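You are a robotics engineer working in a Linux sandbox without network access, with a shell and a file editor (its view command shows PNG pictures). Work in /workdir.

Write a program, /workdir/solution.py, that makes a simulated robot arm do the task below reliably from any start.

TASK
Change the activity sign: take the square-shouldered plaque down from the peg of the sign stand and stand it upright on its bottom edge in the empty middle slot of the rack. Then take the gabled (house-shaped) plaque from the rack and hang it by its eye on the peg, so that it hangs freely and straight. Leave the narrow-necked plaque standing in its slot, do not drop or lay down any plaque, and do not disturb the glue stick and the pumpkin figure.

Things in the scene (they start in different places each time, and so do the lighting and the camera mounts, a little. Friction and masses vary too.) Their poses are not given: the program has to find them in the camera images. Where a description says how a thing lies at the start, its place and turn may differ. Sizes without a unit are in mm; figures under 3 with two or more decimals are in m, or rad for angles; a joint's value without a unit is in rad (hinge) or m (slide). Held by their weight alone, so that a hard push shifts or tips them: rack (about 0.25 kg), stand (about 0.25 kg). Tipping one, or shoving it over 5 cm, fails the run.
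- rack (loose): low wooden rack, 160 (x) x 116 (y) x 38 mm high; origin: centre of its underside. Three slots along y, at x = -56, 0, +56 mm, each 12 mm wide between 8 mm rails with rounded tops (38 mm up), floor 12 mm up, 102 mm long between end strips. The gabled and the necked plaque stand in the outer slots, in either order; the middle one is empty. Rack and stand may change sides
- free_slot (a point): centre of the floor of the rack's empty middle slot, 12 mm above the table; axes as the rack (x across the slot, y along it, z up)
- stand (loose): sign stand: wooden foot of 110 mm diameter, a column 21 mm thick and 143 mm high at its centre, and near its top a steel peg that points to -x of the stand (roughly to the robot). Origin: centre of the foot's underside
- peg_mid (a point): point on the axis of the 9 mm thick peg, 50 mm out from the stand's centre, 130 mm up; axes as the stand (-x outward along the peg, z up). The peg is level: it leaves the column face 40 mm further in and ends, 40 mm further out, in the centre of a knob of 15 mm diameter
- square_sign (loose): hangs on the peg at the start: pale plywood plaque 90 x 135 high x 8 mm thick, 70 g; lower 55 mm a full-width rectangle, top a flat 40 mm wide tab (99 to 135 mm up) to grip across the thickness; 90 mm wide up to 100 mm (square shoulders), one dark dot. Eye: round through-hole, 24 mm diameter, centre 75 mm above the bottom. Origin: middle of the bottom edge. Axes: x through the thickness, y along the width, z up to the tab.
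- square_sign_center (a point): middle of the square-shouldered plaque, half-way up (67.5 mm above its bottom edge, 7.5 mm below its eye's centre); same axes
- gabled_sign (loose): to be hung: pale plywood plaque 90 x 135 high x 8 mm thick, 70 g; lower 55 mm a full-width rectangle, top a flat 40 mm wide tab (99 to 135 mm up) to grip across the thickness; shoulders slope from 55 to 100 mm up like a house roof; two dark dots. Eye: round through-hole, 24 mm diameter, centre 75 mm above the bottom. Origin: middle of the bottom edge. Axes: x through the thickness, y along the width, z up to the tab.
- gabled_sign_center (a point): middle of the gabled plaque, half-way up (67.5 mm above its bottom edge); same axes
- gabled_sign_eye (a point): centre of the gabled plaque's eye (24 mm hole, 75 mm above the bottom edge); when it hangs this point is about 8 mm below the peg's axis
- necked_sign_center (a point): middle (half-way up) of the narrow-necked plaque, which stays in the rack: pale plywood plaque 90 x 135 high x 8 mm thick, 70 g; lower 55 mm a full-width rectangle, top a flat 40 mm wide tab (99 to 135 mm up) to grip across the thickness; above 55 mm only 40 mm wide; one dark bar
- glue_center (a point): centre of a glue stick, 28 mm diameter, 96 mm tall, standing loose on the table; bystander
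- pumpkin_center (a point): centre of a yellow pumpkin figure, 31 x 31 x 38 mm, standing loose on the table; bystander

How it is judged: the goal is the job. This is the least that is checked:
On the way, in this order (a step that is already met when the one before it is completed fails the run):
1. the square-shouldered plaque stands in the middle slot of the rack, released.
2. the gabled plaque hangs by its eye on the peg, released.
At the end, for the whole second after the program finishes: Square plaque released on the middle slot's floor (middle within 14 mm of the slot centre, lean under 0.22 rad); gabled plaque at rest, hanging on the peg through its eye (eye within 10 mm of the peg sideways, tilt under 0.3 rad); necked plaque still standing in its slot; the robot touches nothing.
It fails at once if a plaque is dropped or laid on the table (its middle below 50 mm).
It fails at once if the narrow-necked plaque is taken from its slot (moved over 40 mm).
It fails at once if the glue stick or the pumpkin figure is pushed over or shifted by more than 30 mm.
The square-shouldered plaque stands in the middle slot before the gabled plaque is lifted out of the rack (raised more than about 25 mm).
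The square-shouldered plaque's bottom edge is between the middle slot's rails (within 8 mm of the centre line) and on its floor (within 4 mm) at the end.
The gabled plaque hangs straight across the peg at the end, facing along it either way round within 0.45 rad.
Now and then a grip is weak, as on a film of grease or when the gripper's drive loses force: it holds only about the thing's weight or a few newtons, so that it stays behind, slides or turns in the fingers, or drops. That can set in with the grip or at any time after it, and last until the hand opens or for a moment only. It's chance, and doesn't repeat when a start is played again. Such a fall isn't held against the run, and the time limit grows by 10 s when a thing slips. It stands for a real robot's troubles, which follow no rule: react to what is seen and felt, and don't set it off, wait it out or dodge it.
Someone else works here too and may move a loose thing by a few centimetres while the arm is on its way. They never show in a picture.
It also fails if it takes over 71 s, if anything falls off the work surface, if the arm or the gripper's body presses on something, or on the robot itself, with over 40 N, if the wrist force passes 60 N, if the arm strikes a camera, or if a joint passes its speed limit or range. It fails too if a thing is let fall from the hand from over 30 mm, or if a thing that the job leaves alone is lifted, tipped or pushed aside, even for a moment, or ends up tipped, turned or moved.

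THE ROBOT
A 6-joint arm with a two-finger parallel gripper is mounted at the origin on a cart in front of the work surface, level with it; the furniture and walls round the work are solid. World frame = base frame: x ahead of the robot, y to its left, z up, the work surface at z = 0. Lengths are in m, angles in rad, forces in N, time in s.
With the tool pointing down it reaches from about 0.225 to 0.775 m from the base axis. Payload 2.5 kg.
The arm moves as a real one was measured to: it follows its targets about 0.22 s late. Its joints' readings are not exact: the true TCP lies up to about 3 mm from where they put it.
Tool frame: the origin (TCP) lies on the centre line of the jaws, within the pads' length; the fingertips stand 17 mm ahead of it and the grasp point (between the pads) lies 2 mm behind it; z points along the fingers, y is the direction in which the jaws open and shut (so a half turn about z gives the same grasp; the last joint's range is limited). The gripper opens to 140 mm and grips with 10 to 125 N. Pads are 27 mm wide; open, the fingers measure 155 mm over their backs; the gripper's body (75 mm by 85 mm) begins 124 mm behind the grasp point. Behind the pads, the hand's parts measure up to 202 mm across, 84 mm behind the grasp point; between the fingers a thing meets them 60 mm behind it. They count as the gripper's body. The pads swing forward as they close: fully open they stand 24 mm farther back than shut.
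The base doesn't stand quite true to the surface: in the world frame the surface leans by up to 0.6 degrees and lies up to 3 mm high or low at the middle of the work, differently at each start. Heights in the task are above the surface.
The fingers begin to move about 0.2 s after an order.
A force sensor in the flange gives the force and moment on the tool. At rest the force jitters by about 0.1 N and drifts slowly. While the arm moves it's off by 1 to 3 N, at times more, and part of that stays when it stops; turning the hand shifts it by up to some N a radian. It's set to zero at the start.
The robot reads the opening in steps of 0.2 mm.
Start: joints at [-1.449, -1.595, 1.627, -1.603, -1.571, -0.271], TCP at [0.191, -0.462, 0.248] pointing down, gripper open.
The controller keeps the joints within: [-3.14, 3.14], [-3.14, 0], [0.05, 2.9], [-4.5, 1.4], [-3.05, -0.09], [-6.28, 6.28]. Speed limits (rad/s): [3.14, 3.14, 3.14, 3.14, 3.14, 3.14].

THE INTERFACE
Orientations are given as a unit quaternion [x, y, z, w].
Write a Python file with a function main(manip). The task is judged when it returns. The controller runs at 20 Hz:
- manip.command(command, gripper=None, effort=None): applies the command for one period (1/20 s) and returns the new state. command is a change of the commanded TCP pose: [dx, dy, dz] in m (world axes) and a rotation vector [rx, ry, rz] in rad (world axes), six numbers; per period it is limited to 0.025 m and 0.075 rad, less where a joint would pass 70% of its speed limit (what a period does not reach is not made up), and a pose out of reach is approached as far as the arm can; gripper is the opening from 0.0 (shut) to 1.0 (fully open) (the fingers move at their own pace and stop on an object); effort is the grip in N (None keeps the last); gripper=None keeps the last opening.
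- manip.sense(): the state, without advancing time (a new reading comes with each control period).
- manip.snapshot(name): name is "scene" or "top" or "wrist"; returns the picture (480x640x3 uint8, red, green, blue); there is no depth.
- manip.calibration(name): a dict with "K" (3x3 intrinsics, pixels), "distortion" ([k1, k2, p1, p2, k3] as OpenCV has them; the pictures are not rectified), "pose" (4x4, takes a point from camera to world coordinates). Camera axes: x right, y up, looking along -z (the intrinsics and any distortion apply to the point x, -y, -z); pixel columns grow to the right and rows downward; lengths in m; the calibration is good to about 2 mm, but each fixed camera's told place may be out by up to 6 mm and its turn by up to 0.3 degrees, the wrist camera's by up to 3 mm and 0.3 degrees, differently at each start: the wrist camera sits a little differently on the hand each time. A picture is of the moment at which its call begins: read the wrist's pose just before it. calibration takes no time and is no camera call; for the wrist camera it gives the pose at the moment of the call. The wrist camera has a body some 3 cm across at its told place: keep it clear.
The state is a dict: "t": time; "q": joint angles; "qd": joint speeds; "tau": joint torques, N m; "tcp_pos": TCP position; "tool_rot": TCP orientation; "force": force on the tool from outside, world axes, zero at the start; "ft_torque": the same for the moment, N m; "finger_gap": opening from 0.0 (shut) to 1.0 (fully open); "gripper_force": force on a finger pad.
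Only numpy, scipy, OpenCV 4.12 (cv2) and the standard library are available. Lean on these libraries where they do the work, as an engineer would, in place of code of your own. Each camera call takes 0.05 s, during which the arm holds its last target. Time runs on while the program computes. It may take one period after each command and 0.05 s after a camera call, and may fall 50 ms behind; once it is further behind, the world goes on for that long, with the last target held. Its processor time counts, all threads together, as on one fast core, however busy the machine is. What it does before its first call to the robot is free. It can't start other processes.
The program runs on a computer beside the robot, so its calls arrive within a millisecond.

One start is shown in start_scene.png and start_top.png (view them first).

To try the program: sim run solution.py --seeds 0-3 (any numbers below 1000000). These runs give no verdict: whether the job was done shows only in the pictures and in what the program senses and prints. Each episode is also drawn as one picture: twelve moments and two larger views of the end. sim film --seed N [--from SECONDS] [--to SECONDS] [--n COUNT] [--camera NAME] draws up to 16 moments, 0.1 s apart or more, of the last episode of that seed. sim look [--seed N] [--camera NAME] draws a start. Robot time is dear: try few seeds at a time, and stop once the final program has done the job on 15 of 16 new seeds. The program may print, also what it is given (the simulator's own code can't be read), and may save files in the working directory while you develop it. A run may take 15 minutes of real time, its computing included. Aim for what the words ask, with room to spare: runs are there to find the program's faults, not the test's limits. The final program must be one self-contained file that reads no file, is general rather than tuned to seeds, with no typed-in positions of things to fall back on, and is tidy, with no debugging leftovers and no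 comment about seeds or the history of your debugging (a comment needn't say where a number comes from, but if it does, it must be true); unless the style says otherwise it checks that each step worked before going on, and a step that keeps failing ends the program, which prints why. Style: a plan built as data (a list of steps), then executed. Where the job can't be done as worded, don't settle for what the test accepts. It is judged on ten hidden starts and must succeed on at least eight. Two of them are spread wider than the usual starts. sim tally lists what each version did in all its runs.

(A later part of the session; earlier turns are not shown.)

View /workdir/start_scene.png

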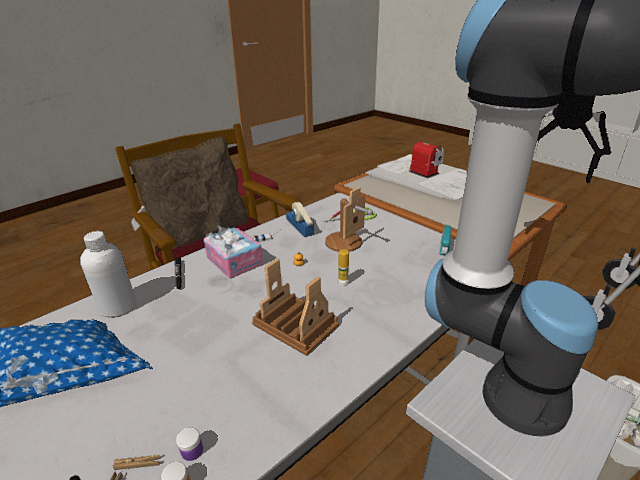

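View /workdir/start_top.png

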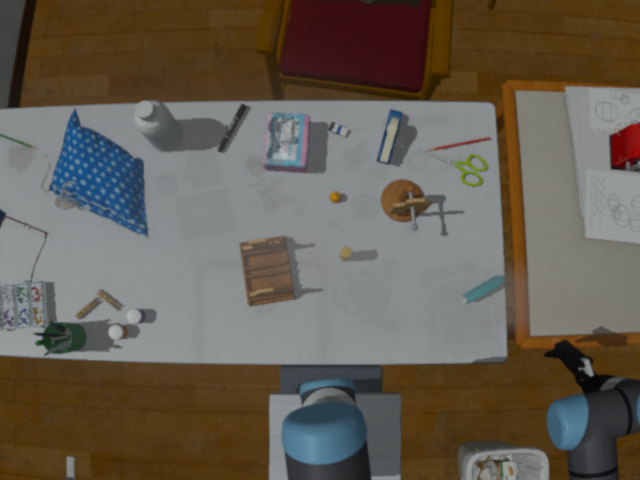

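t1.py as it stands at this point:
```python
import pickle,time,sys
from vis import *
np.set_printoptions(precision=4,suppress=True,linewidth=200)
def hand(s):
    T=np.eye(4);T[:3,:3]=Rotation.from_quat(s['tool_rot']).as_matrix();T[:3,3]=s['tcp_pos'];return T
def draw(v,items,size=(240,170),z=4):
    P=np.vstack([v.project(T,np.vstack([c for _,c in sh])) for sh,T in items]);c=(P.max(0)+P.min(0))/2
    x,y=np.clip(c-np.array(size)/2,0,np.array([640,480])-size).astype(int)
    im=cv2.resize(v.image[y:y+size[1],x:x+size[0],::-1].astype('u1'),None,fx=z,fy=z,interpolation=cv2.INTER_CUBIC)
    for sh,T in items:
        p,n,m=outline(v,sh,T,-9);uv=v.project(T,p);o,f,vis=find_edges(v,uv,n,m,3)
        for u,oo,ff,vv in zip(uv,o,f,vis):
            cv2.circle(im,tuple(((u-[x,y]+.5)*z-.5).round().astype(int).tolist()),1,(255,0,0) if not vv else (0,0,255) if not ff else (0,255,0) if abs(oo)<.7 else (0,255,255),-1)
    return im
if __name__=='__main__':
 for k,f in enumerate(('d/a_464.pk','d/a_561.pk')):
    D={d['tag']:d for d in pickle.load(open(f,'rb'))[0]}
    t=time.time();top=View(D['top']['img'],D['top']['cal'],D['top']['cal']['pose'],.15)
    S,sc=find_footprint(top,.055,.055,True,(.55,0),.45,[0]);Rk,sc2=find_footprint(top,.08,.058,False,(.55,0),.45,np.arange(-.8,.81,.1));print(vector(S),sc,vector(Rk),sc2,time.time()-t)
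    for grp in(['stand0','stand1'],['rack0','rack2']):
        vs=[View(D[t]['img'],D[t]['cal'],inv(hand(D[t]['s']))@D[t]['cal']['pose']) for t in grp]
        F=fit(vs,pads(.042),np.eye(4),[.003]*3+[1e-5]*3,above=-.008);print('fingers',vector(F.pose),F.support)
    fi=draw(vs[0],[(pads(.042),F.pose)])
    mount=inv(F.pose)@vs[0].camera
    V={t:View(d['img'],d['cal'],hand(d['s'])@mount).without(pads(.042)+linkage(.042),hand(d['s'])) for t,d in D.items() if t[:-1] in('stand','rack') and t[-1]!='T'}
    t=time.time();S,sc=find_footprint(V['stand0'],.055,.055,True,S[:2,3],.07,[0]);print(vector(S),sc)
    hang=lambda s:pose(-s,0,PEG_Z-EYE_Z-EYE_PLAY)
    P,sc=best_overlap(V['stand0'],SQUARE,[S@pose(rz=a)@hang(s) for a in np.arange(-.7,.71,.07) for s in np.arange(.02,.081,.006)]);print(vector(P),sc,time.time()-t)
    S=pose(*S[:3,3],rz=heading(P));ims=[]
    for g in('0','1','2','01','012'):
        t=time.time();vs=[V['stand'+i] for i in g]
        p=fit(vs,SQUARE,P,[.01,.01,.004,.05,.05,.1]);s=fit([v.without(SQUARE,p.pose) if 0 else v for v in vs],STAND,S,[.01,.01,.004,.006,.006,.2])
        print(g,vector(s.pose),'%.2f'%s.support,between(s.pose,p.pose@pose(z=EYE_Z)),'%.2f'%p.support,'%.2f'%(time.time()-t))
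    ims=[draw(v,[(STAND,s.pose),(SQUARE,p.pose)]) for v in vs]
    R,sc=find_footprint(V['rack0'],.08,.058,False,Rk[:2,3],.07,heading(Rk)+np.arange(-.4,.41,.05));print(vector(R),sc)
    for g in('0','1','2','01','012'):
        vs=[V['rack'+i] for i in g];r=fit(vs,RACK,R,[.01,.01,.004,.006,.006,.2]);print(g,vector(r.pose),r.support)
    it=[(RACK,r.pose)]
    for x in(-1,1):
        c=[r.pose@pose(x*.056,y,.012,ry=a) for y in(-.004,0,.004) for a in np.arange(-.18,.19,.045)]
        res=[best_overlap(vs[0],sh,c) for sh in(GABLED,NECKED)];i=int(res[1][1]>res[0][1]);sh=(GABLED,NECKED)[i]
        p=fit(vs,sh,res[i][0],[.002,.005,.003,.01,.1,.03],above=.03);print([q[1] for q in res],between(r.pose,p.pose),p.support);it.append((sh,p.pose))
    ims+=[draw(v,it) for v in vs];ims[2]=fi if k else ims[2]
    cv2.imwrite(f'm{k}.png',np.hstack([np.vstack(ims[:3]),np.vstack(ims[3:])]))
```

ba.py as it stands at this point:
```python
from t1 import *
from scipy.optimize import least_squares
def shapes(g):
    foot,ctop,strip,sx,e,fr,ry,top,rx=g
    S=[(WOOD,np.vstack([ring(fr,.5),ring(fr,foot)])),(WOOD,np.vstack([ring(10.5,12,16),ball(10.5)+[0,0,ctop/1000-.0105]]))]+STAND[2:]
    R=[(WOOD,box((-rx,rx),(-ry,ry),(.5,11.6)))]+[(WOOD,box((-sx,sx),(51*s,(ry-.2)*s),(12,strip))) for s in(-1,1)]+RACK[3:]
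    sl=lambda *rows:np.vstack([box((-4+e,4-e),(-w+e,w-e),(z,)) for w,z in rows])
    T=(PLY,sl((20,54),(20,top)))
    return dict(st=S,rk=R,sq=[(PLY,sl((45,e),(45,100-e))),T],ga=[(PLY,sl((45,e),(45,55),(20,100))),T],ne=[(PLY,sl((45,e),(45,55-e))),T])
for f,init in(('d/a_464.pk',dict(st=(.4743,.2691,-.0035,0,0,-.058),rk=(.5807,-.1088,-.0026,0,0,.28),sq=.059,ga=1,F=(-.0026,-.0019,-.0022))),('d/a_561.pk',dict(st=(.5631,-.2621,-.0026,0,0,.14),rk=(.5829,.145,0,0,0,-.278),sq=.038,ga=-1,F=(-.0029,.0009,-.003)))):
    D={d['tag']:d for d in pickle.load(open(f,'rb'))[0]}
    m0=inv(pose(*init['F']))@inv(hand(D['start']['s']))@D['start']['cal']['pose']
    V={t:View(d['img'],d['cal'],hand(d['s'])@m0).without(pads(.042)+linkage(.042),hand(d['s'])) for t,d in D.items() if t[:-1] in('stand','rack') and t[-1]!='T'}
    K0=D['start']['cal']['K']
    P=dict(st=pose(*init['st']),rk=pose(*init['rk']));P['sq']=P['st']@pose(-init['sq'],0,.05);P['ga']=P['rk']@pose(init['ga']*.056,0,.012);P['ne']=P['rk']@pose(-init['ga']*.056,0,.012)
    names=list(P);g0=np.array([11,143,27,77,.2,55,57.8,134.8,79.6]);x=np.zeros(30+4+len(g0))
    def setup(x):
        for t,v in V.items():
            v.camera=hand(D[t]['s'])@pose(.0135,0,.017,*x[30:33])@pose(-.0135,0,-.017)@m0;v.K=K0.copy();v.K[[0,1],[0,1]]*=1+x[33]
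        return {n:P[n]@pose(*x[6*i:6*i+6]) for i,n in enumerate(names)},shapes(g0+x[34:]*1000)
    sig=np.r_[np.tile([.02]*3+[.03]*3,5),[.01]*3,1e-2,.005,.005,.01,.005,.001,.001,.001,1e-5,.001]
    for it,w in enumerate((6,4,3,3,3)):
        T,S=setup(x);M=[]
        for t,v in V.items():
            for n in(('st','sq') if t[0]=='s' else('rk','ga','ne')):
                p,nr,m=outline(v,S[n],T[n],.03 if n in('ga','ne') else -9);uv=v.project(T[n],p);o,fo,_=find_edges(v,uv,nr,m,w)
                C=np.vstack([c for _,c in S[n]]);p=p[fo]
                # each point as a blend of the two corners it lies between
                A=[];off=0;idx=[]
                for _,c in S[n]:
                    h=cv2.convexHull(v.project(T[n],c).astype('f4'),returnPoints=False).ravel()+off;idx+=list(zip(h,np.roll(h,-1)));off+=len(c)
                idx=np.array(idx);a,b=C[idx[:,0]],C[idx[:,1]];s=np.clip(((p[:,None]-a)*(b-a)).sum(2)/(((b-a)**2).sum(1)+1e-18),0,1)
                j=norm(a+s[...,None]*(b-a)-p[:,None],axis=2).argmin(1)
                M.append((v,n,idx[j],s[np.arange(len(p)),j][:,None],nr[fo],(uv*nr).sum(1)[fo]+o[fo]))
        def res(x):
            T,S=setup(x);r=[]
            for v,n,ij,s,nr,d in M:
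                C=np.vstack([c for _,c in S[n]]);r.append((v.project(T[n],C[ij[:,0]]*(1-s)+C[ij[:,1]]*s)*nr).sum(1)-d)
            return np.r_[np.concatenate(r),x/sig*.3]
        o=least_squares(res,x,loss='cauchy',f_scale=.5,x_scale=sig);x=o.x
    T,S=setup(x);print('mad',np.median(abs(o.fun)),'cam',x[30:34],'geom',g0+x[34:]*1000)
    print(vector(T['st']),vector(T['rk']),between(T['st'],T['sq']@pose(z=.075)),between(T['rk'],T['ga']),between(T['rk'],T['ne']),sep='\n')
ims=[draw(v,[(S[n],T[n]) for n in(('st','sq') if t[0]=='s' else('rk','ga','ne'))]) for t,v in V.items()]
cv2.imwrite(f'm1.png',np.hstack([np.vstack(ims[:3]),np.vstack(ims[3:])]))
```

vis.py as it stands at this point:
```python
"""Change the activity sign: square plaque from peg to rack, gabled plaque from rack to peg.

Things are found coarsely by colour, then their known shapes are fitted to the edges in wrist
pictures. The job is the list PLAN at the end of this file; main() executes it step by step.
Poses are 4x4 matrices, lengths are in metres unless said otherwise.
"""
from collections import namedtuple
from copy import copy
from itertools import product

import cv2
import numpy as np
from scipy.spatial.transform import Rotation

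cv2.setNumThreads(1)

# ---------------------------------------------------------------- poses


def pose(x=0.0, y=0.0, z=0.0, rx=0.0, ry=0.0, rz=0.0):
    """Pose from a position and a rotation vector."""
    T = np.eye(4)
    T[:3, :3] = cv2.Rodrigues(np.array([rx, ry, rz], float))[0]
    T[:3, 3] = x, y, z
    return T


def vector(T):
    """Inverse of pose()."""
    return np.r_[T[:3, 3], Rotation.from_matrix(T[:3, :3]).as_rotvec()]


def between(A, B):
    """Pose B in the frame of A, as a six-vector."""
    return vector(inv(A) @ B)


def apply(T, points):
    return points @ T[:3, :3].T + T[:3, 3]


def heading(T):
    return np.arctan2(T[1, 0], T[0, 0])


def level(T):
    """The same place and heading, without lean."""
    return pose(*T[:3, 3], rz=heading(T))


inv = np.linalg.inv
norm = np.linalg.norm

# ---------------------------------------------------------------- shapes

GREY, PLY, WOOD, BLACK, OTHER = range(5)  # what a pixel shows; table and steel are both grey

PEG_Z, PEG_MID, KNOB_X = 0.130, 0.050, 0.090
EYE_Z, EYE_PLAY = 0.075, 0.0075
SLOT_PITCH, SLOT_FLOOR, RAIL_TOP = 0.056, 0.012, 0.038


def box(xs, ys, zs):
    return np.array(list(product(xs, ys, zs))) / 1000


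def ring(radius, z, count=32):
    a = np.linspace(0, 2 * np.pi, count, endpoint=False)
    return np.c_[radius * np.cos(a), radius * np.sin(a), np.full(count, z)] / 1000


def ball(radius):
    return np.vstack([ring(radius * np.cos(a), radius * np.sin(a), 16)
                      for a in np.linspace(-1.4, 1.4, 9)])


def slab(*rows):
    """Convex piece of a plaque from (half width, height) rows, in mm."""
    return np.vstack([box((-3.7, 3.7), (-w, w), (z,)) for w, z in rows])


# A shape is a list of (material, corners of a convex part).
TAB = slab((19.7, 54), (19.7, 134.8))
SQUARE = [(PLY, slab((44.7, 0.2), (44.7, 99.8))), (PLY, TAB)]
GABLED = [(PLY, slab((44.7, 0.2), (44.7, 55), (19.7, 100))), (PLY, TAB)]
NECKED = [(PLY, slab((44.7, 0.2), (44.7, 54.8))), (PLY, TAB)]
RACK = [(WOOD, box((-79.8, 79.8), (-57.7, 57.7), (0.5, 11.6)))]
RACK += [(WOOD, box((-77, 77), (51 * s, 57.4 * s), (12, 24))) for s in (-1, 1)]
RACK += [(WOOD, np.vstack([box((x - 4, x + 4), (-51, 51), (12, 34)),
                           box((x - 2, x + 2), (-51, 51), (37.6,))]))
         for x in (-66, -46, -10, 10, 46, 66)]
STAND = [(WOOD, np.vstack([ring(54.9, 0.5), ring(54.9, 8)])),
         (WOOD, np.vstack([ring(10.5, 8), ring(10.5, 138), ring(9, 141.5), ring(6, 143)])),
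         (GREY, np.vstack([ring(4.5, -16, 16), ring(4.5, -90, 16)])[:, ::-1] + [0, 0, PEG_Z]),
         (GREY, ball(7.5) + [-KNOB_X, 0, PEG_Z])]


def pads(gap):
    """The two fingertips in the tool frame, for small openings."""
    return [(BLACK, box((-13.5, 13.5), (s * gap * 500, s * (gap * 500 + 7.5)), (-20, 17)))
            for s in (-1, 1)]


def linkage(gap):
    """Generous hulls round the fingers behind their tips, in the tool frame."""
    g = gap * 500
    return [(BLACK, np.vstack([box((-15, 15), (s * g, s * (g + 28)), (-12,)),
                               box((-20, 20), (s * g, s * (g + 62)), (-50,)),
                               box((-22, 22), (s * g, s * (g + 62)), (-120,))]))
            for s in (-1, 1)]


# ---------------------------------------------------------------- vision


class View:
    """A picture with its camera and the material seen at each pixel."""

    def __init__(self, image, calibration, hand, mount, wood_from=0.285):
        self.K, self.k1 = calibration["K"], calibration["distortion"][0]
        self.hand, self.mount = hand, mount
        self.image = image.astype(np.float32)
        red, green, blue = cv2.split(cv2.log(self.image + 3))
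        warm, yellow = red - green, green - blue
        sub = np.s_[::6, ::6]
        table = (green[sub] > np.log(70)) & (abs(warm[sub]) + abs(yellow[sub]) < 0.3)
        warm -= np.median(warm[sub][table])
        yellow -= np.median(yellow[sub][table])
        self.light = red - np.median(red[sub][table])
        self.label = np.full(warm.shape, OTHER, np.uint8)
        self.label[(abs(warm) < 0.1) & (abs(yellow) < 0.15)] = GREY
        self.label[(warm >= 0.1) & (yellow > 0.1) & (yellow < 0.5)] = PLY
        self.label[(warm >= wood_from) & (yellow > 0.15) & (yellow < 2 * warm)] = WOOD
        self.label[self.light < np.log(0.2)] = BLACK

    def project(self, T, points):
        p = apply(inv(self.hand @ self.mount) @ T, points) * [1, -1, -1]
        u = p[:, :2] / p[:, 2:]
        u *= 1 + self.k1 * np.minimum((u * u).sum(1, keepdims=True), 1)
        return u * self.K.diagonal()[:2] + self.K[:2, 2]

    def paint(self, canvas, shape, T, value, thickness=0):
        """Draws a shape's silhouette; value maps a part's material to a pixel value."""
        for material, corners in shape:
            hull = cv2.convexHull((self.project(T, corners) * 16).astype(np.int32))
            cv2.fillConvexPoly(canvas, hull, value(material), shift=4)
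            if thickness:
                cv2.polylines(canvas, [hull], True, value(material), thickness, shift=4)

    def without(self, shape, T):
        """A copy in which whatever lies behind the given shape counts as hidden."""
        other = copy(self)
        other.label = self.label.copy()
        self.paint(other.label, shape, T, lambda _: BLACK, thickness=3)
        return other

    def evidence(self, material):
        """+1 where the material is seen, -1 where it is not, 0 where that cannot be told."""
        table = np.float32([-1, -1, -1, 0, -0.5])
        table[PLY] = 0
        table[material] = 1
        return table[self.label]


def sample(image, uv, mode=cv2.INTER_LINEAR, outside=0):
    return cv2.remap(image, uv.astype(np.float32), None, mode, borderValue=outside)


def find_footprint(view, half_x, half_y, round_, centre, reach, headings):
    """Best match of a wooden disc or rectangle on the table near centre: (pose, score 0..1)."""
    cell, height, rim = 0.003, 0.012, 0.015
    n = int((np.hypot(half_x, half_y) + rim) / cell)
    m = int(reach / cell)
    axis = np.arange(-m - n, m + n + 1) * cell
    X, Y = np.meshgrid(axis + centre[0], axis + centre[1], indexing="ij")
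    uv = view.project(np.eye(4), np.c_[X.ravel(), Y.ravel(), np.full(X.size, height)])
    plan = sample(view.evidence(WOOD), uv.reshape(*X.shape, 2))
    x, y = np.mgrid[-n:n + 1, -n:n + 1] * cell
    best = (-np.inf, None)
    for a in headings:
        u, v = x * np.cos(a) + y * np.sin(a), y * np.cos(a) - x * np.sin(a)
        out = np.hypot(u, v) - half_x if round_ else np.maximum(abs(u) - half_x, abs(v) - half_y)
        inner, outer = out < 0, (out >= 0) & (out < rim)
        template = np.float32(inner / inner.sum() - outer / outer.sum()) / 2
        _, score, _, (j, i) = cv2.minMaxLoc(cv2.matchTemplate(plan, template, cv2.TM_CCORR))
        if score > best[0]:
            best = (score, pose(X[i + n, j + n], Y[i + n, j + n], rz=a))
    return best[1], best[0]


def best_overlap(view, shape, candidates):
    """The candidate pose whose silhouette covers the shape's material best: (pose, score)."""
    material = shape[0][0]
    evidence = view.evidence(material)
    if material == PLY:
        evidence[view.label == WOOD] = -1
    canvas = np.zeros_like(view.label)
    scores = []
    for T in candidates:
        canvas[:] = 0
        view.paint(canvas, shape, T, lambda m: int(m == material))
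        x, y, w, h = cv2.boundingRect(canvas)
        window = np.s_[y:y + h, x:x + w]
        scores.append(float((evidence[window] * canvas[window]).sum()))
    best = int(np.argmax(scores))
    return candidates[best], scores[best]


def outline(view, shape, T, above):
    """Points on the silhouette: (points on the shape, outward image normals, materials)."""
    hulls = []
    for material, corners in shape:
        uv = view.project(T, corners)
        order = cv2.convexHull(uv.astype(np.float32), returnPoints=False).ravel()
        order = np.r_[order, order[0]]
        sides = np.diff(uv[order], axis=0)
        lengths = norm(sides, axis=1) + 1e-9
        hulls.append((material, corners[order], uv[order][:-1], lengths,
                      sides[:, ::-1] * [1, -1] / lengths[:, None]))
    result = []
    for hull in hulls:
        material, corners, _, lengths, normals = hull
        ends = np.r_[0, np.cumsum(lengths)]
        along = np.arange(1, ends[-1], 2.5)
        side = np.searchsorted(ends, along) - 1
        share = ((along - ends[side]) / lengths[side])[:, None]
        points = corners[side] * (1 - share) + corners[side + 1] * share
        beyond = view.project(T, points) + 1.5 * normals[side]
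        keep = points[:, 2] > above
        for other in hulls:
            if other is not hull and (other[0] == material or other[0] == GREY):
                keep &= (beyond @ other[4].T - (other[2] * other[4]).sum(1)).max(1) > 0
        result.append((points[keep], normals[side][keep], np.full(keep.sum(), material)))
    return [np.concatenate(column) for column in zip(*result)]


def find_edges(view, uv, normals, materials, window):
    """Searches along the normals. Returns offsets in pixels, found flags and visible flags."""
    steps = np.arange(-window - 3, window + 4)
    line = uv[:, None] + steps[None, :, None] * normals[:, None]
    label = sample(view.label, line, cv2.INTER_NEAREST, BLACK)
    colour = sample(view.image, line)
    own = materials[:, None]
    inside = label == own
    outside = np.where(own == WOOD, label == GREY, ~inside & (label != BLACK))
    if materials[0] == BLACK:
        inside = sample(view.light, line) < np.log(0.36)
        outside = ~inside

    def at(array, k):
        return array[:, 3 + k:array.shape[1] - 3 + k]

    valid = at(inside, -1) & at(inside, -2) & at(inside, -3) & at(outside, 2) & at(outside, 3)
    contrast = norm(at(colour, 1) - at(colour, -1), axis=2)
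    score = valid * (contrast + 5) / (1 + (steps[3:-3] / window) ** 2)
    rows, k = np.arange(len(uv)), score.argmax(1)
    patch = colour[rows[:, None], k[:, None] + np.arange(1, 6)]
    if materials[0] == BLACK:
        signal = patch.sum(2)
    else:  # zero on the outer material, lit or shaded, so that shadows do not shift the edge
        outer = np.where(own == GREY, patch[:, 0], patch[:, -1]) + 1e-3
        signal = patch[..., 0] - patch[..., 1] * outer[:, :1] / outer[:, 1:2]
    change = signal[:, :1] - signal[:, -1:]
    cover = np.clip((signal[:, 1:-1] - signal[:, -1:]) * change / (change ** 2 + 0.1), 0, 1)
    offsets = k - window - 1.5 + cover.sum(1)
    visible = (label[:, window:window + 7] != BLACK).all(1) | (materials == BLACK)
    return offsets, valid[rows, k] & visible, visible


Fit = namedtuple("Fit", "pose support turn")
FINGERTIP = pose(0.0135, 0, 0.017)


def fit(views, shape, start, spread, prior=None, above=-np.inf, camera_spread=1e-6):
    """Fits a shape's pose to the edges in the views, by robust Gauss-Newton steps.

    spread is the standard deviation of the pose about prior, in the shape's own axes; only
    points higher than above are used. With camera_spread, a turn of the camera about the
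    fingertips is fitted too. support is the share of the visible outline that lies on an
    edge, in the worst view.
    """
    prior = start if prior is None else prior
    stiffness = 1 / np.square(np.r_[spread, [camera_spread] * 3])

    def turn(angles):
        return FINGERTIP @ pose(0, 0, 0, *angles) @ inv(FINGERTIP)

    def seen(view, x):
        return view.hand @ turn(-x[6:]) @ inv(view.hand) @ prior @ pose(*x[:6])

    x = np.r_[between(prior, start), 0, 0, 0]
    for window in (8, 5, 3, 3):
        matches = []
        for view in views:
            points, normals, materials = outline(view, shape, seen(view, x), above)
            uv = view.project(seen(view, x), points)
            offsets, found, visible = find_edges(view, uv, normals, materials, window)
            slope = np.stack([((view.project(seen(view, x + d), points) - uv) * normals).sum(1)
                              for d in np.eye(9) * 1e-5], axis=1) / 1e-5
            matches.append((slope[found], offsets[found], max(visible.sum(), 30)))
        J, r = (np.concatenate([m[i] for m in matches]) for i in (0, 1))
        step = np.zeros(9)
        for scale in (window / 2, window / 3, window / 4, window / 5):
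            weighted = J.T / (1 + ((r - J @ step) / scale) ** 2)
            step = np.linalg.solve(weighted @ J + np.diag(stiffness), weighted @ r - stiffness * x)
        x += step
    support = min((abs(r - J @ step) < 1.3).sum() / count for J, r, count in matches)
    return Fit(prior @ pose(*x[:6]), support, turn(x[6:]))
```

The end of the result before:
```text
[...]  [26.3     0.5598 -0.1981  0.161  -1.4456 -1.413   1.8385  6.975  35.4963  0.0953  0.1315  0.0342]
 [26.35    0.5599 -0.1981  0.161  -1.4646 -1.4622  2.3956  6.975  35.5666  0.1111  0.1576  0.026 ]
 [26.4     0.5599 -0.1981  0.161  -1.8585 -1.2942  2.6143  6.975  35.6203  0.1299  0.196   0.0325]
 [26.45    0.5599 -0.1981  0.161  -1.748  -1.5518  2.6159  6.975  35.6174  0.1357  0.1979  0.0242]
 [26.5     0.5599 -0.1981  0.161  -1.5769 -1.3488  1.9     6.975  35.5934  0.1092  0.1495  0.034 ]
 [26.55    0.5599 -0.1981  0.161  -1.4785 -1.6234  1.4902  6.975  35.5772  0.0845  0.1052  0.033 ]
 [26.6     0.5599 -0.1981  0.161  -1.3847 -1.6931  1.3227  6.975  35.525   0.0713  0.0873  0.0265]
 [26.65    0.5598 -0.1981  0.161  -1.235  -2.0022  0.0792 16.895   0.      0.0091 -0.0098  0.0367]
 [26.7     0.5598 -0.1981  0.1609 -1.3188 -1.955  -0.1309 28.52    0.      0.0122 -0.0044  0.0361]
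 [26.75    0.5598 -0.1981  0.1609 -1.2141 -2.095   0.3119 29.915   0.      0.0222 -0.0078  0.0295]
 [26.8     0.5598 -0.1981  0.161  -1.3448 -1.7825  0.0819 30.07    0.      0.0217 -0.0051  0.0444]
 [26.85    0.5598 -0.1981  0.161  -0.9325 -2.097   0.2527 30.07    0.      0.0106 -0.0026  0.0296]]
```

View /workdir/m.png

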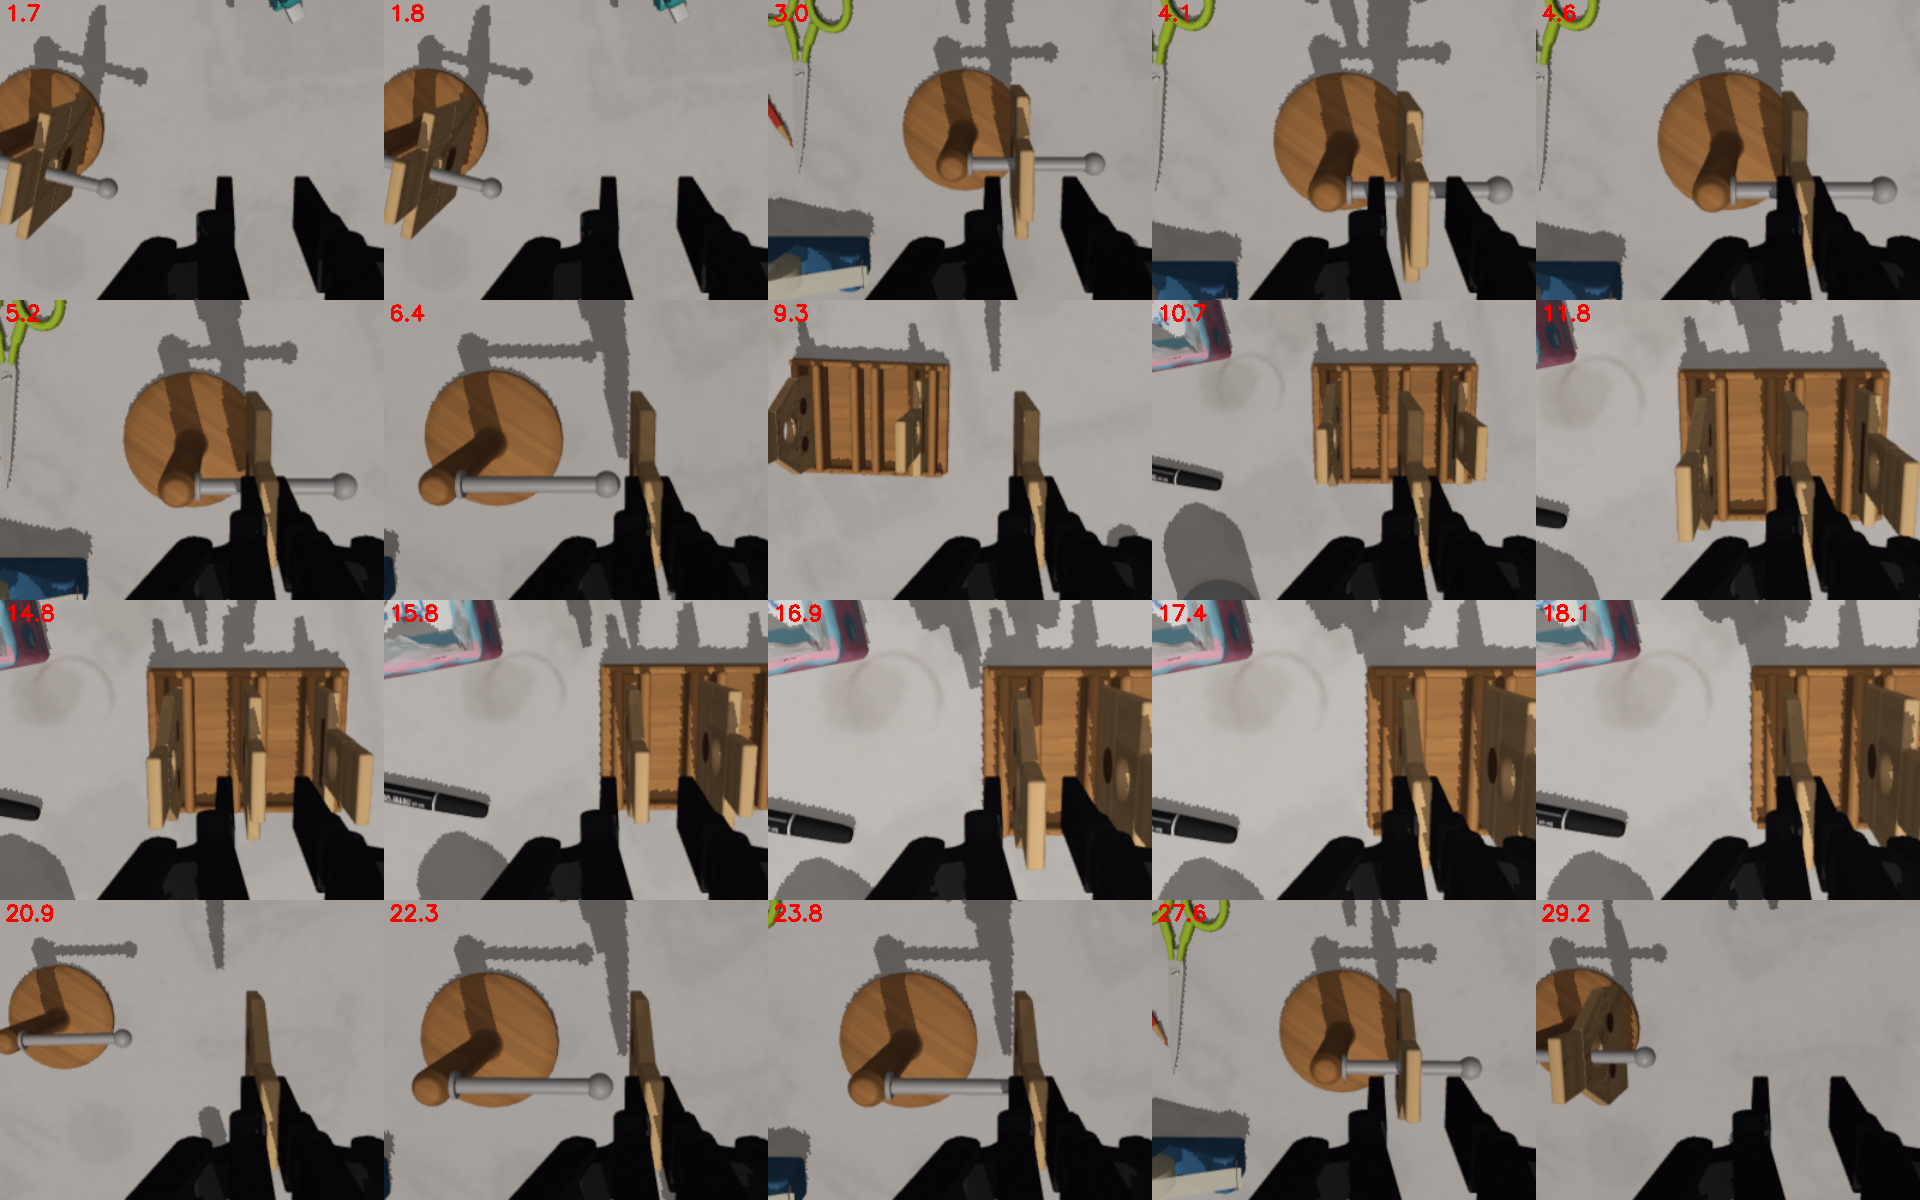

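```bash
cd /workdir; cat vis.py ctl.py > lib.py; cat > t2.py <<'E'
import pickle,time
from lib import *
import lib
from t1 import hand,draw
np.set_printoptions(precision=4,suppress=True,linewidth=200)
R={'59941':([-.0032,.001,-.0011],[-.0031,.0018,.0056],[.5629,-.2629,.0003+.0019,.0051,-.0073,.1387]),'55320':([-.0029,-.0017,-.0002],[-.0041,.0006,.0054],[.4743,.2684,-.0012+.0024,.002,.005,-.0584]),'59425':([-.0036,.001,-.0003],[-.0032,.0001,.0009],[.6083,-.2098,-.0055+.0029,.0082,-.0032,-.2805])}
def load(k):
    t,r,S=R[k];D=[d for d in pickle.load(open(f'd/r_{k}.pk','rb'))[0] if d['cam']=='wrist']
    m=FINGERTIP@pose(0,0,0,*r)@inv(FINGERTIP)@inv(pose(*t))@inv(hand(D[0]['s']))@D[0]['cal']['pose']
    V=[View(d['img'],d['cal'],hand(d['s']),m).without(pads(d['s']['finger_gap']*.14)+linkage(d['s']['finger_gap']*.14),hand(d['s'])) for d in D]
    return V,pose(*S)
if __name__=='__main__':
  ims=[]
  for k in R:
    V,S=load(k);print(k)
    for name,sh in(('foot',STAND[:1]),('col+peg',STAND[1:]),('all',STAND)):
        for idx in([15,16],[6],[16]):
            f=fit([V[i] for i in idx],sh,S,[.01,.01,.01,.003,.003,.1]);print(name,idx,between(S,f.pose),'%.2f'%f.support)
    ims.append(np.hstack([draw(V[i],[(STAND,f.pose)],(160,130),4) for i in(15,16)]+[draw(V[16],[(GABLED,V[16].hand@inv(GRASP))],(160,130),4)]))
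    for sh,idx in((SQUARE,[4,5,6,7,8,9]),(GABLED,[13,14,15,16,17])):
        v=V[idx[0]];H=inv(v.hand)@fit([v],sh,v.hand@inv(GRASP),[.001,.002,.0002,.002,.01,.01]).pose
        for off in(np.eye(4),pose(z=.008),pose(z=.12)@pose(y=.002,z=.004,rx=.05)@pose(z=-.12)):
            print(np.array([between(V[i].hand@H,fit([V[i]],sh,V[i].hand@H@off,[.0001,.01,.02,.1,.001,.002]).pose)[[1,2,3]]*1000 for i in idx]).round(1).tolist())
  cv2.imwrite('m.png',np.vstack(ims))
E
sed -i 's/^from vis import/from lib import/' t1.py; python3 t2.py
```

View /workdir/m.png

```text
59941
foot [15, 16] [ 0.0006  0.0003 -0.0032 -0.0003  0.0008  0.0109] 0.82
foot [6] [ 0.0004  0.0001 -0.0032 -0.0001  0.0002 -0.0017] 0.82
foot [16] [ 0.0005  0.0002 -0.0032 -0.0001  0.0003  0.0027] 0.82
col+peg [15, 16] [ 0.0009  0.0004 -0.0043  0.0005  0.0003 -0.0078] 0.47
col+peg [6] [ 0.0024  0.0014 -0.008   0.0002  0.0001 -0.011 ] 0.46
col+peg [16] [ 0.0023  0.0013 -0.0078  0.0002  0.0001 -0.0102] 0.47
all [15, 16] [ 0.0006  0.0003 -0.0036  0.0008 -0.0001 -0.0077] 0.84
all [6] [ 0.0005  0.0001 -0.0036  0.001   0.0004 -0.0145] 0.84
all [16] [ 0.0006  0.0002 -0.0036  0.0009  0.0003 -0.0117] 0.84
[[-0.2, 0.1, -6.1], [-0.2, -0.2, -6.0], [-0.2, 0.1, -6.6], [0.0, 0.4, -5.6], [-0.1, -0.1, -7.4], [-0.2, -0.6, -4.5]]
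[[-0.2, 0.2, -6.3], [-0.2, -0.1, -5.8], [-0.2, 0.2, -6.4], [0.0, 0.4, -5.3], [-0.1, 0.1, -7.3], [-0.2, -0.5, -4.5]]
[[-0.2, 0.1, -5.8], [-0.1, -0.2, -5.4], [-0.2, 0.1, -6.2], [0.1, 0.4, -5.2], [-0.1, 0.0, -6.8], [-0.2, -0.5, -4.1]]
[[-0.2, 0.5, -6.4], [-0.2, 0.5, -8.4], [0.3, 0.7, -5.3], [0.0, 0.6, -7.4], [0.1, 0.5, -6.1]]
[[-0.2, 0.6, -5.6], [-0.2, 0.9, -10.6], [0.3, 1.0, -7.0], [-0.0, 0.7, -7.9], [0.0, 0.6, -6.0]]
[[-0.1, 0.5, -4.8], [-0.2, 0.5, -7.1], [0.3, 0.9, -5.3], [0.0, 0.6, -7.0], [0.1, 0.5, -5.3]]
55320
foot [15, 16] [ 0.0011  0.0004 -0.0039 -0.0004  0.0005 -0.0093] 0.83
foot [6] [ 0.0008  0.0003 -0.0031 -0.0002  0.0004  0.0013] 0.82
foot [16] [ 0.0009  0.0002 -0.0031 -0.0002  0.0004 -0.0221] 0.82
col+peg [15, 16] [ 0.001   0.0005 -0.0037  0.0008  0.0006 -0.0004] 0.48
col+peg [6] [ 0.0032  0.0019 -0.0088  0.0002  0.0001 -0.0048] 0.46
col+peg [16] [ 0.0032  0.0016 -0.0081  0.0002  0.0001 -0.0048] 0.48
all [15, 16] [ 0.0011  0.0004 -0.0039 -0.0003  0.0008 -0.0015] 0.84
all [6] [ 0.0009  0.0002 -0.0034  0.0007  0.0006 -0.008 ] 0.84
all [16] [ 0.001   0.0002 -0.0035  0.0004  0.0005 -0.0078] 0.84
[[-0.1, 0.2, -2.7], [-0.1, 0.1, -1.0], [-0.1, 0.2, -3.6], [-0.1, -0.3, -6.3], [-0.2, -1.3, -7.2], [-0.3, -0.9, -6.3]]
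[[-0.1, 0.4, -3.0], [-0.2, 0.3, -2.7], [-0.1, 0.3, -3.2], [-0.1, -0.2, -6.2], [-0.2, -1.1, -6.9], [-0.3, -0.8, -6.1]]
[[-0.1, 0.3, -2.6], [-0.1, 0.2, -2.4], [-0.1, 0.3, -2.9], [-0.1, -0.2, -5.8], [-0.2, -1.2, -6.6], [-0.2, -0.9, -5.7]]
[[-0.2, 0.2, -4.6], [-0.6, 1.7, -12.5], [-0.5, 1.8, -12.6], [-0.5, 2.5, -12.1], [-0.5, 2.4, -12.6]]
[[-0.1, 0.1, -0.7], [-0.6, 2.0, -12.1], [-0.5, 1.9, -12.5], [-0.5, 2.6, -12.0], [-0.5, 2.4, -11.8]]
[[-0.1, 0.2, 0.6], [-0.6, 1.7, -11.1], [-0.4, 1.8, -11.6], [-0.5, 2.5, -11.0], [-0.5, 2.3, -11.1]]
59425
foot [15, 16] [ 0.0009  0.0003 -0.0039 -0.0003  0.0004 -0.0005] 0.82
foot [6] [ 0.0006 -0.0001 -0.003  -0.0001  0.0004  0.004 ] 0.81
foot [16] [ 0.0009  0.0001 -0.0032 -0.0001  0.0004  0.0072] 0.82
col+peg [15, 16] [ 0.001   0.0004 -0.0036  0.0006  0.0004  0.0077] 0.47
col+peg [6] [ 0.0029  0.0016 -0.0081  0.0002  0.0001  0.0037] 0.47
col+peg [16] [ 0.0027  0.0014 -0.0074  0.0002  0.      0.0033] 0.48
all [15, 16] [ 0.0009  0.0003 -0.0038 -0.0005  0.0015  0.0073] 0.84
all [6] [ 0.0007 -0.     -0.0031  0.0002  0.0008  0.0008] 0.83
all [16] [ 0.0009  0.0001 -0.0032  0.0006  0.001   0.0013] 0.84
[[-0.2, 0.2, -4.9], [-0.1, 0.1, -4.4], [-0.3, 0.7, -6.9], [-0.2, 0.4, -6.2], [-0.2, 0.0, -6.7], [-0.3, -0.6, -6.0]]
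[[-0.2, 0.3, -4.9], [-0.1, 0.2, -4.5], [-0.3, 0.8, -6.5], [-0.2, 0.4, -6.8], [-0.2, -0.1, -6.8], [-0.3, -0.5, -6.2]]
[[-0.2, 0.2, -4.5], [-0.1, 0.2, -3.9], [-0.3, 0.8, -6.4], [-0.2, 0.5, -6.1], [-0.2, -0.1, -5.9], [-0.3, -0.6, -6.0]]
[[-0.2, 0.7, -10.0], [-0.2, 0.8, -12.5], [0.1, 2.7, -9.2], [0.1, 2.6, -9.8], [0.1, 2.7, -9.7]]
[[-0.2, 0.8, -9.8], [-0.2, 0.9, -12.2], [0.1, 2.8, -9.8], [0.0, 2.7, -10.0], [0.1, 2.8, -9.7]]
[[-0.1, 0.6, -8.0], [-0.1, 0.8, -11.2], [0.1, 2.7, -8.7], [0.1, 2.6, -9.2], [0.1, 2.7, -8.9]]
```

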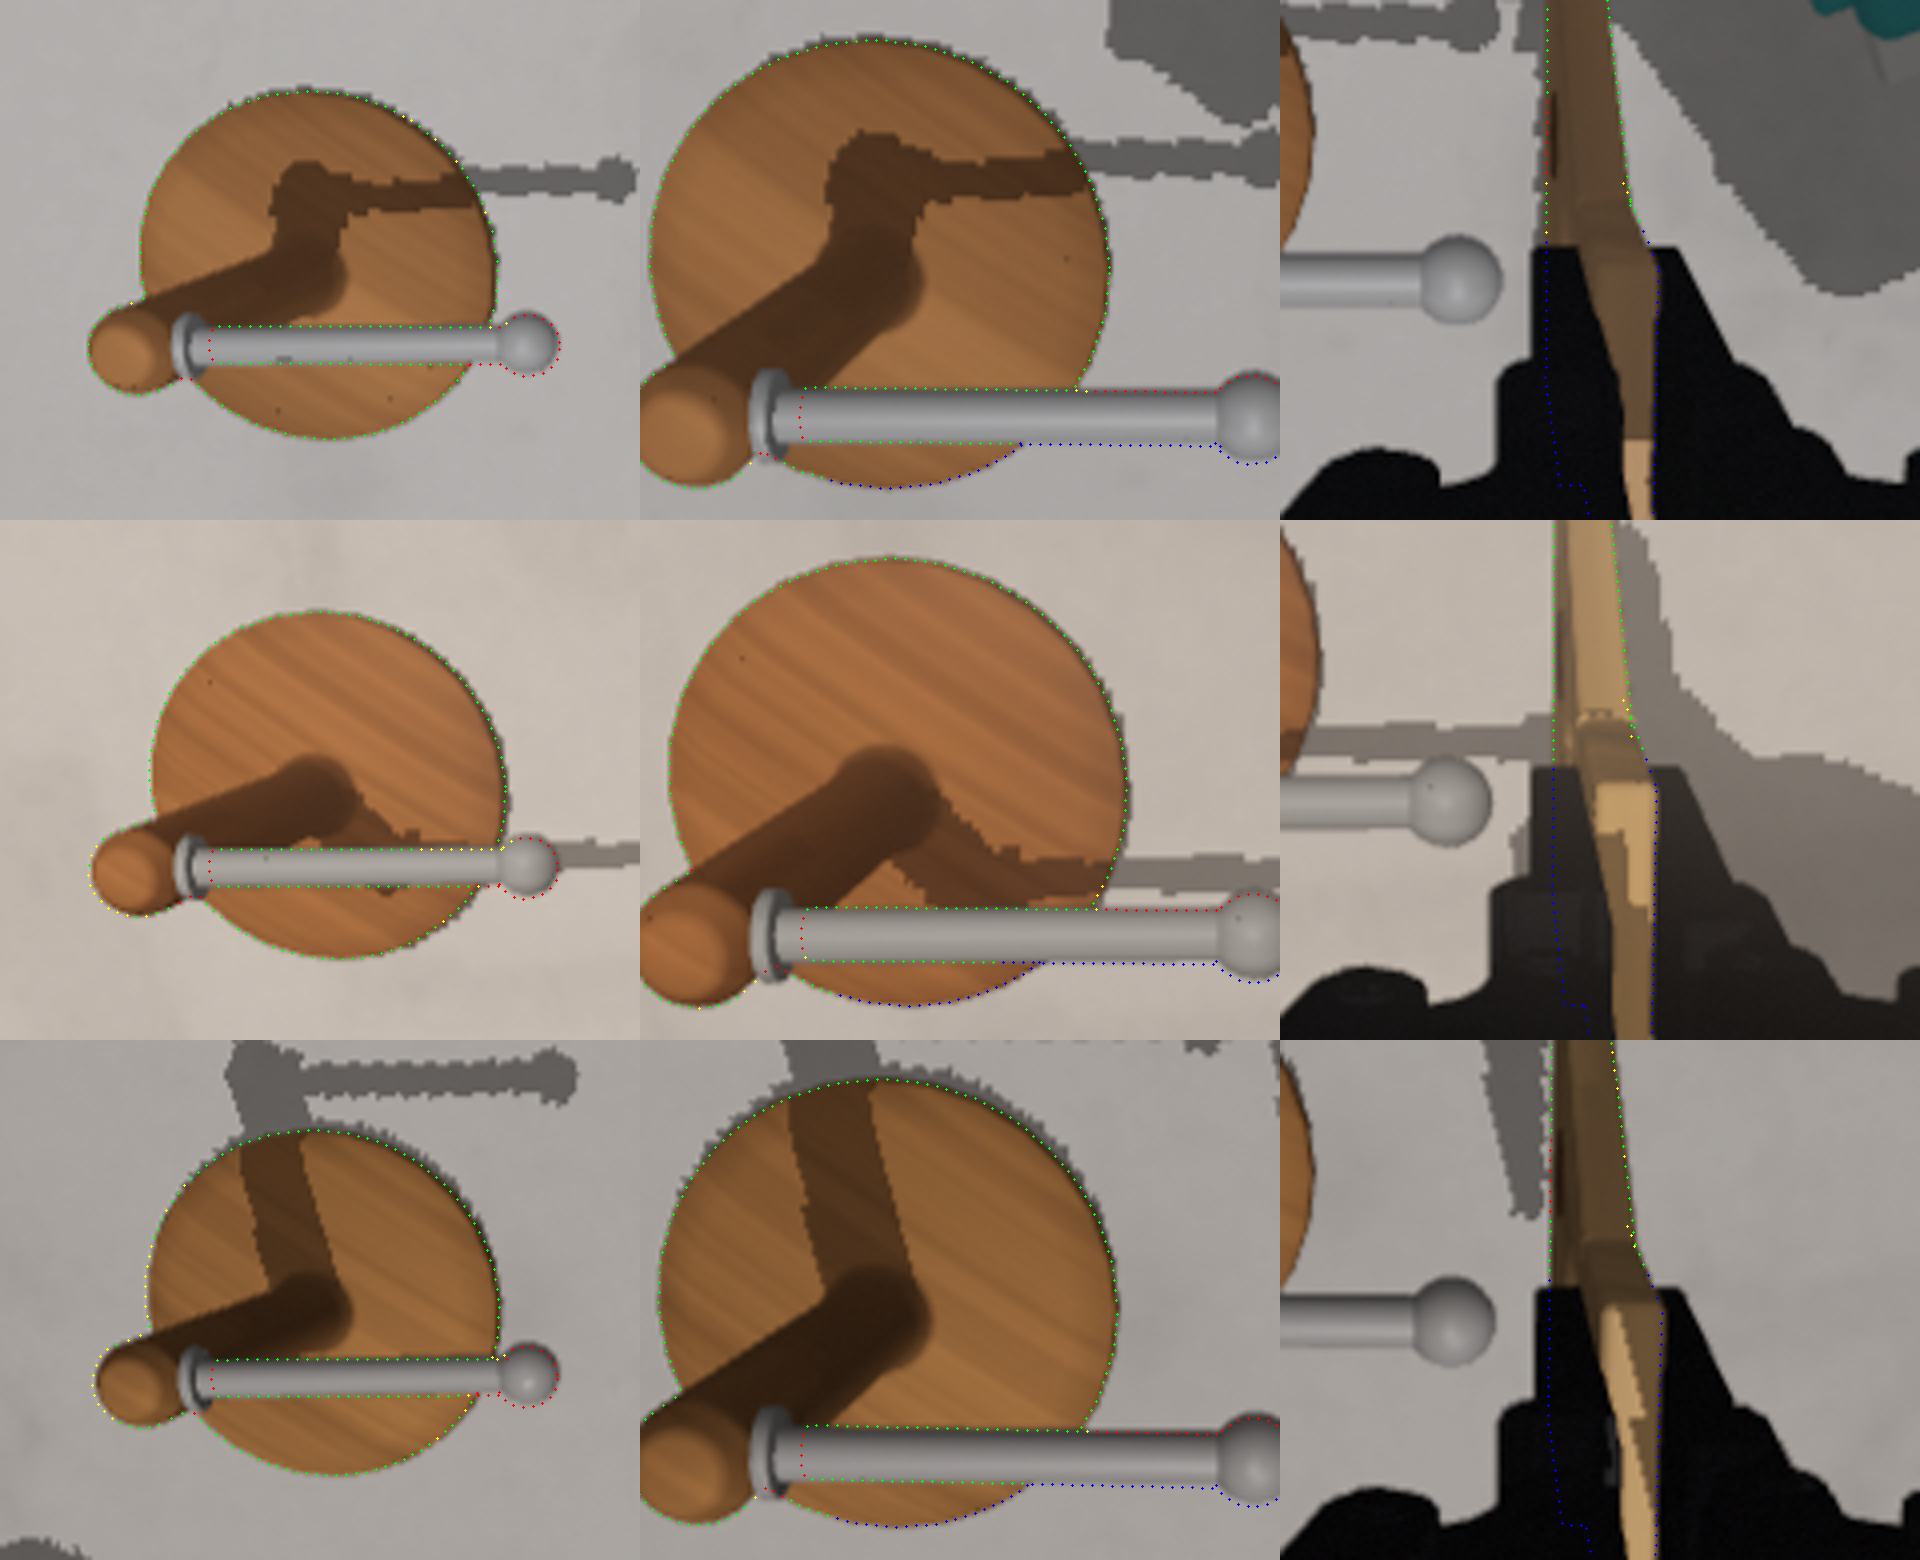

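```bash
cd /workdir; python3 - <<'E'
s=open('ba.py').read()
s=s.replace("foot,ctop,strip,sx,e,fr,ry,top,rx=g","foot,ctop,strip,sx,e,fr,ry,top,rx,ex,ez=g")
s=s.replace("ring(10.5,12,16),ball(10.5)+[0,0,ctop/1000-.0105]","ring(10.5,8),ring(10.5,ctop-5),ring(9,ctop-1.5),ring(6,ctop)")
s=s.replace("(-4+e,4-e)","(-4+ex,4-ex)").replace("(20,top)","(20,135-ez)").replace("(45,e)","(45,ez)").replace("100-e","100-ez").replace("55-e","55-ez")
s=s.replace("134.8,79.6])","134.8,79.6,.2,.2])").replace("1e-5,.001]","1e-5,.001,.001,.001]").replace("np.tile([.02]*3+[.03]*3,5),[.01]*3,1e-2","np.tile([.02]*3+[.002,.002,.02],5),[.003]*3,float(sys.argv[1])")
s=s.replace("hand(d['s'])@m0)","hand(d['s']),m0)").replace("v.camera=hand(D[t]['s'])@pose","v.mount=pose")
s=s.replace("    V={t:","""    vs=[View(D[t]['img'],D[t]['cal'],np.eye(4),inv(hand(D[t]['s']))@D[t]['cal']['pose']) for t in('rack0','stand2')]
    F=fit(vs,pads(.042),np.eye(4),[.003]*3+[1e-5]*3,above=-.008).pose;print(vector(F));m0=inv(F)@vs[0].mount
    V={t:""")
open('ba.py','w').write(s)
E
python3 ba.py 1e-6; python3 ba.py 1e-2
```

```text
[-0.0026 -0.0019 -0.0021  0.      0.     -0.    ]
mad 0.1553075526679777 cam [-0.0009  0.0026  0.0063  0.    ] geom [  6.6382 138.8257  24.9203  75.5855   0.3792  54.4195  56.879  134.8     78.9969   0.2897   0.6466]
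[ 0.4743  0.2675  0.0012  0.0011  0.0073 -0.0534]
[ 0.581  -0.1097  0.0011  0.0274  0.0022  0.2706]
[-0.0594  0.0001  0.1212 -0.0028  0.0003  0.0017]
[ 0.056  -0.0015  0.0101 -0.026   0.0085  0.0027]
[-0.056   0.0021  0.0107 -0.0283  0.0079  0.0019]
[-0.0029  0.0009 -0.003   0.      0.     -0.    ]
mad 0.16551577997825007 cam [-0.003   0.0085  0.0073  0.    ] geom [  6.4606 138.7374  12.2402  79.0346   0.5062  54.5678  59.069  134.8     79.1261   0.1786   1.0629]
[ 0.5624 -0.2647  0.0016 -0.0015 -0.0014  0.1421]
[ 0.582   0.1448  0.0038  0.0113 -0.0135 -0.288 ]
[-0.0367  0.      0.1214 -0.0018  0.0014 -0.0008]
[-0.056  -0.0041  0.0115 -0.012   0.0117 -0.0004]
[ 0.0558  0.0007  0.0107 -0.0164  0.014   0.0026]
[-0.0026 -0.0019 -0.0021  0.      0.     -0.    ]
mad 0.1557930497669986 cam [-0.0008  0.0027  0.0063  0.0017] geom [  6.6478 139.0254  24.0927  75.896    0.3786  54.4286  57.0008 134.8     79.0062   0.2861   0.5614]
[ 0.4743  0.2676  0.0005  0.0011  0.0074 -0.0536]
[ 0.5809 -0.1095  0.0003  0.0271  0.0026  0.2708]
[-0.0594  0.      0.1214 -0.0027  0.0002  0.0018]
[ 0.056  -0.0016  0.0103 -0.0256  0.0079  0.0025]
[-0.0559  0.002   0.0108 -0.0279  0.0071  0.0015]
[-0.0029  0.0009 -0.003   0.      0.     -0.    ]
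mad 0.18957251613009873 cam [-0.0031  0.0116  0.0076 -0.0008] geom [  6.4275 138.5432  26.816   74.6102   0.5023  54.5672  56.6532 134.8     79.1871   0.1793   1.1057]
[ 0.5624 -0.2654  0.002  -0.0046 -0.0012  0.143 ]
[ 0.5812  0.1421  0.005   0.0417 -0.0186 -0.2886]
[-0.0366  0.      0.1212 -0.0014  0.0015 -0.0021]
[-0.056  -0.0016  0.0105 -0.0455  0.0126  0.0005]
[ 0.0559  0.0031  0.0095 -0.0505  0.0147  0.0026]
```

```bash
cd /workdir; python3 - <<'E'
s=open('vis.py').read()
s=s.replace("(-3.7, 3.7)","(-3.75, 3.75)").replace("44.7","44.6").replace("19.7","19.6").replace("134.8","134.4").replace("0.2), (44.6","0.6), (44.6").replace("99.8","99.4").replace("54.8))","54.4))")
s=s.replace("(-79.8, 79.8), (-57.7, 57.7)","(-79.2, 79.2), (-57.2, 57.2)").replace("box((-77, 77), (51 * s, 57.4 * s)","box((-76, 76), (51 * s, 57 * s)")
s=s.replace("ring(54.9, 0.5), ring(54.9, 8)","ring(54.6, 0.5), ring(54.6, 7)").replace("ring(10.5, 8), ring(10.5, 138), ring(9, 141.5), ring(6, 143)","ring(10.3, 7), ring(10.3, 136), ring(8.5, 140), ring(5, 142)")
open('vis.py','w').write(s)
E
cat vis.py ctl.py > lib.py; cat > t3.py <<'E'
from t2 import *
for k in R:
    V,S=load(k);t,r,_=R[k];un=inv(FINGERTIP@pose(0,0,0,*r)@inv(FINGERTIP))
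    for v in V:v.mount=un@v.mount
    P=V[4].hand@inv(GRASP)
    b=fit([V[1],V[2]],SQUARE,P,[.01,.01,.005,.05,.05,.1],camera_spread=.005)
    for v in V:v.mount=b.turn@v.mount
    s=fit([V[1],V[2]],STAND,S,ON_TABLE).pose
    print(k,vector(b.turn)[3:],between(s,b.pose@pose(z=EYE_Z)),between(s,fit([V[15],V[16]],STAND,s,ON_TABLE).pose),between(s,fit([V[16]],STAND,s,MOVED).pose),sep='\n')
    H=inv(V[4].hand)@b.pose
    for sh,idx in((SQUARE,[4,5,6,7,8,9]),(GABLED,[13,14,15,16,17])):
      for sp in([.001,.01,.02,.1,.01,.01],[.0003,.01,.02,.1,.004,.003]):
        print(np.array([between(V[i].hand@H,fit([V[i]],sh,V[i].hand@H,sp).pose)[[1,2,3]]*1000 for i in idx]).round(1).tolist())
E
python3 t3.py
```

```text
59941
[-0.0021  0.001   0.0051]
[-0.0365 -0.0003  0.1228 -0.0021  0.0012  0.0026]
[ 0.0002  0.0002 -0.0005  0.0025 -0.     -0.005 ]
[ 0.     -0.0001 -0.0001  0.0005  0.      0.0012]
[[-0.6, 1.0, -4.8], [-0.5, -0.1, -4.9], [-0.4, -0.2, -5.3], [-0.1, -1.2, -5.3], [-0.0, -3.6, -7.0], [-0.5, -0.8, -4.9]]
[[-0.3, -1.8, -6.9], [-0.3, -2.3, -6.6], [-0.3, -1.7, -5.3], [0.0, -1.9, -4.6], [-0.0, -2.3, -5.2], [-0.3, -2.3, -3.8]]
[[-0.5, 1.3, -3.0], [-0.6, 2.3, -6.9], [0.0, -0.4, -4.5], [-0.3, 0.2, -7.1], [-0.3, 0.9, -4.5]]
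[[-0.1, -2.7, -0.2], [-0.2, -2.2, -7.2], [0.4, -2.8, -0.1], [0.1, -2.9, -2.5], [0.1, -3.0, -1.2]]
55320
[-0.0032  0.0006  0.005 ]
[-0.0591 -0.      0.1226 -0.0028  0.0041  0.0026]
[ 0.0006  0.0002 -0.0008  0.      0.0016  0.0007]
[ 0.0005  0.     -0.      0.0002  0.0002 -0.0006]
[[-0.3, 0.7, -3.4], [-0.2, -0.7, -5.4], [-0.2, 0.2, -4.0], [-0.1, -1.7, -5.8], [-0.1, -3.3, -7.6], [-0.2, -1.2, -3.8]]
[[-0.2, -0.3, -4.6], [-0.2, -0.3, -5.3], [-0.2, -0.8, -3.1], [-0.1, -1.6, -5.5], [-0.2, -2.5, -7.2], [-0.2, -1.3, -2.2]]
[[-0.9, 3.0, -4.1], [-0.8, 0.2, -8.3], [-0.6, -1.3, -16.2], [-0.7, -0.3, -14.1], [-0.8, 1.1, -10.9]]
[[-0.7, 1.0, -2.4], [-1.0, 1.9, -8.8], [-0.7, 1.1, -6.0], [-0.9, 2.3, -11.2], [-0.9, 2.2, -11.8]]
59425
[-0.0023  0.0007  0.0009]
[-0.0432  0.      0.1224 -0.0018  0.0047  0.0087]
[ 0.0006  0.0003 -0.0009 -0.0008  0.003   0.0041]
[0.0006 0.0001 0.     0.0001 0.0005 0.0029]
[[-0.4, -0.5, -5.7], [-0.3, -0.8, -6.2], [-0.3, -1.7, -6.8], [-0.3, -1.4, -7.3], [0.1, -4.2, -7.7], [-0.5, -0.8, -6.0]]
[[-0.3, -1.3, -6.3], [-0.3, -1.4, -6.0], [-0.4, -0.5, -7.3], [-0.3, -1.0, -8.0], [-0.2, -1.5, -6.8], [-0.3, -1.6, -6.2]]
[[-1.2, 1.2, -7.7], [-1.2, 0.9, -13.9], [-0.9, 1.0, -9.3], [-0.8, 0.6, -7.7], [-0.7, 0.4, -9.3]]
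[[-1.2, 1.5, -6.3], [-1.2, 1.5, -9.8], [-0.9, 3.1, -4.9], [-0.9, 2.8, -4.4], [-0.9, 3.0, -3.6]]
```

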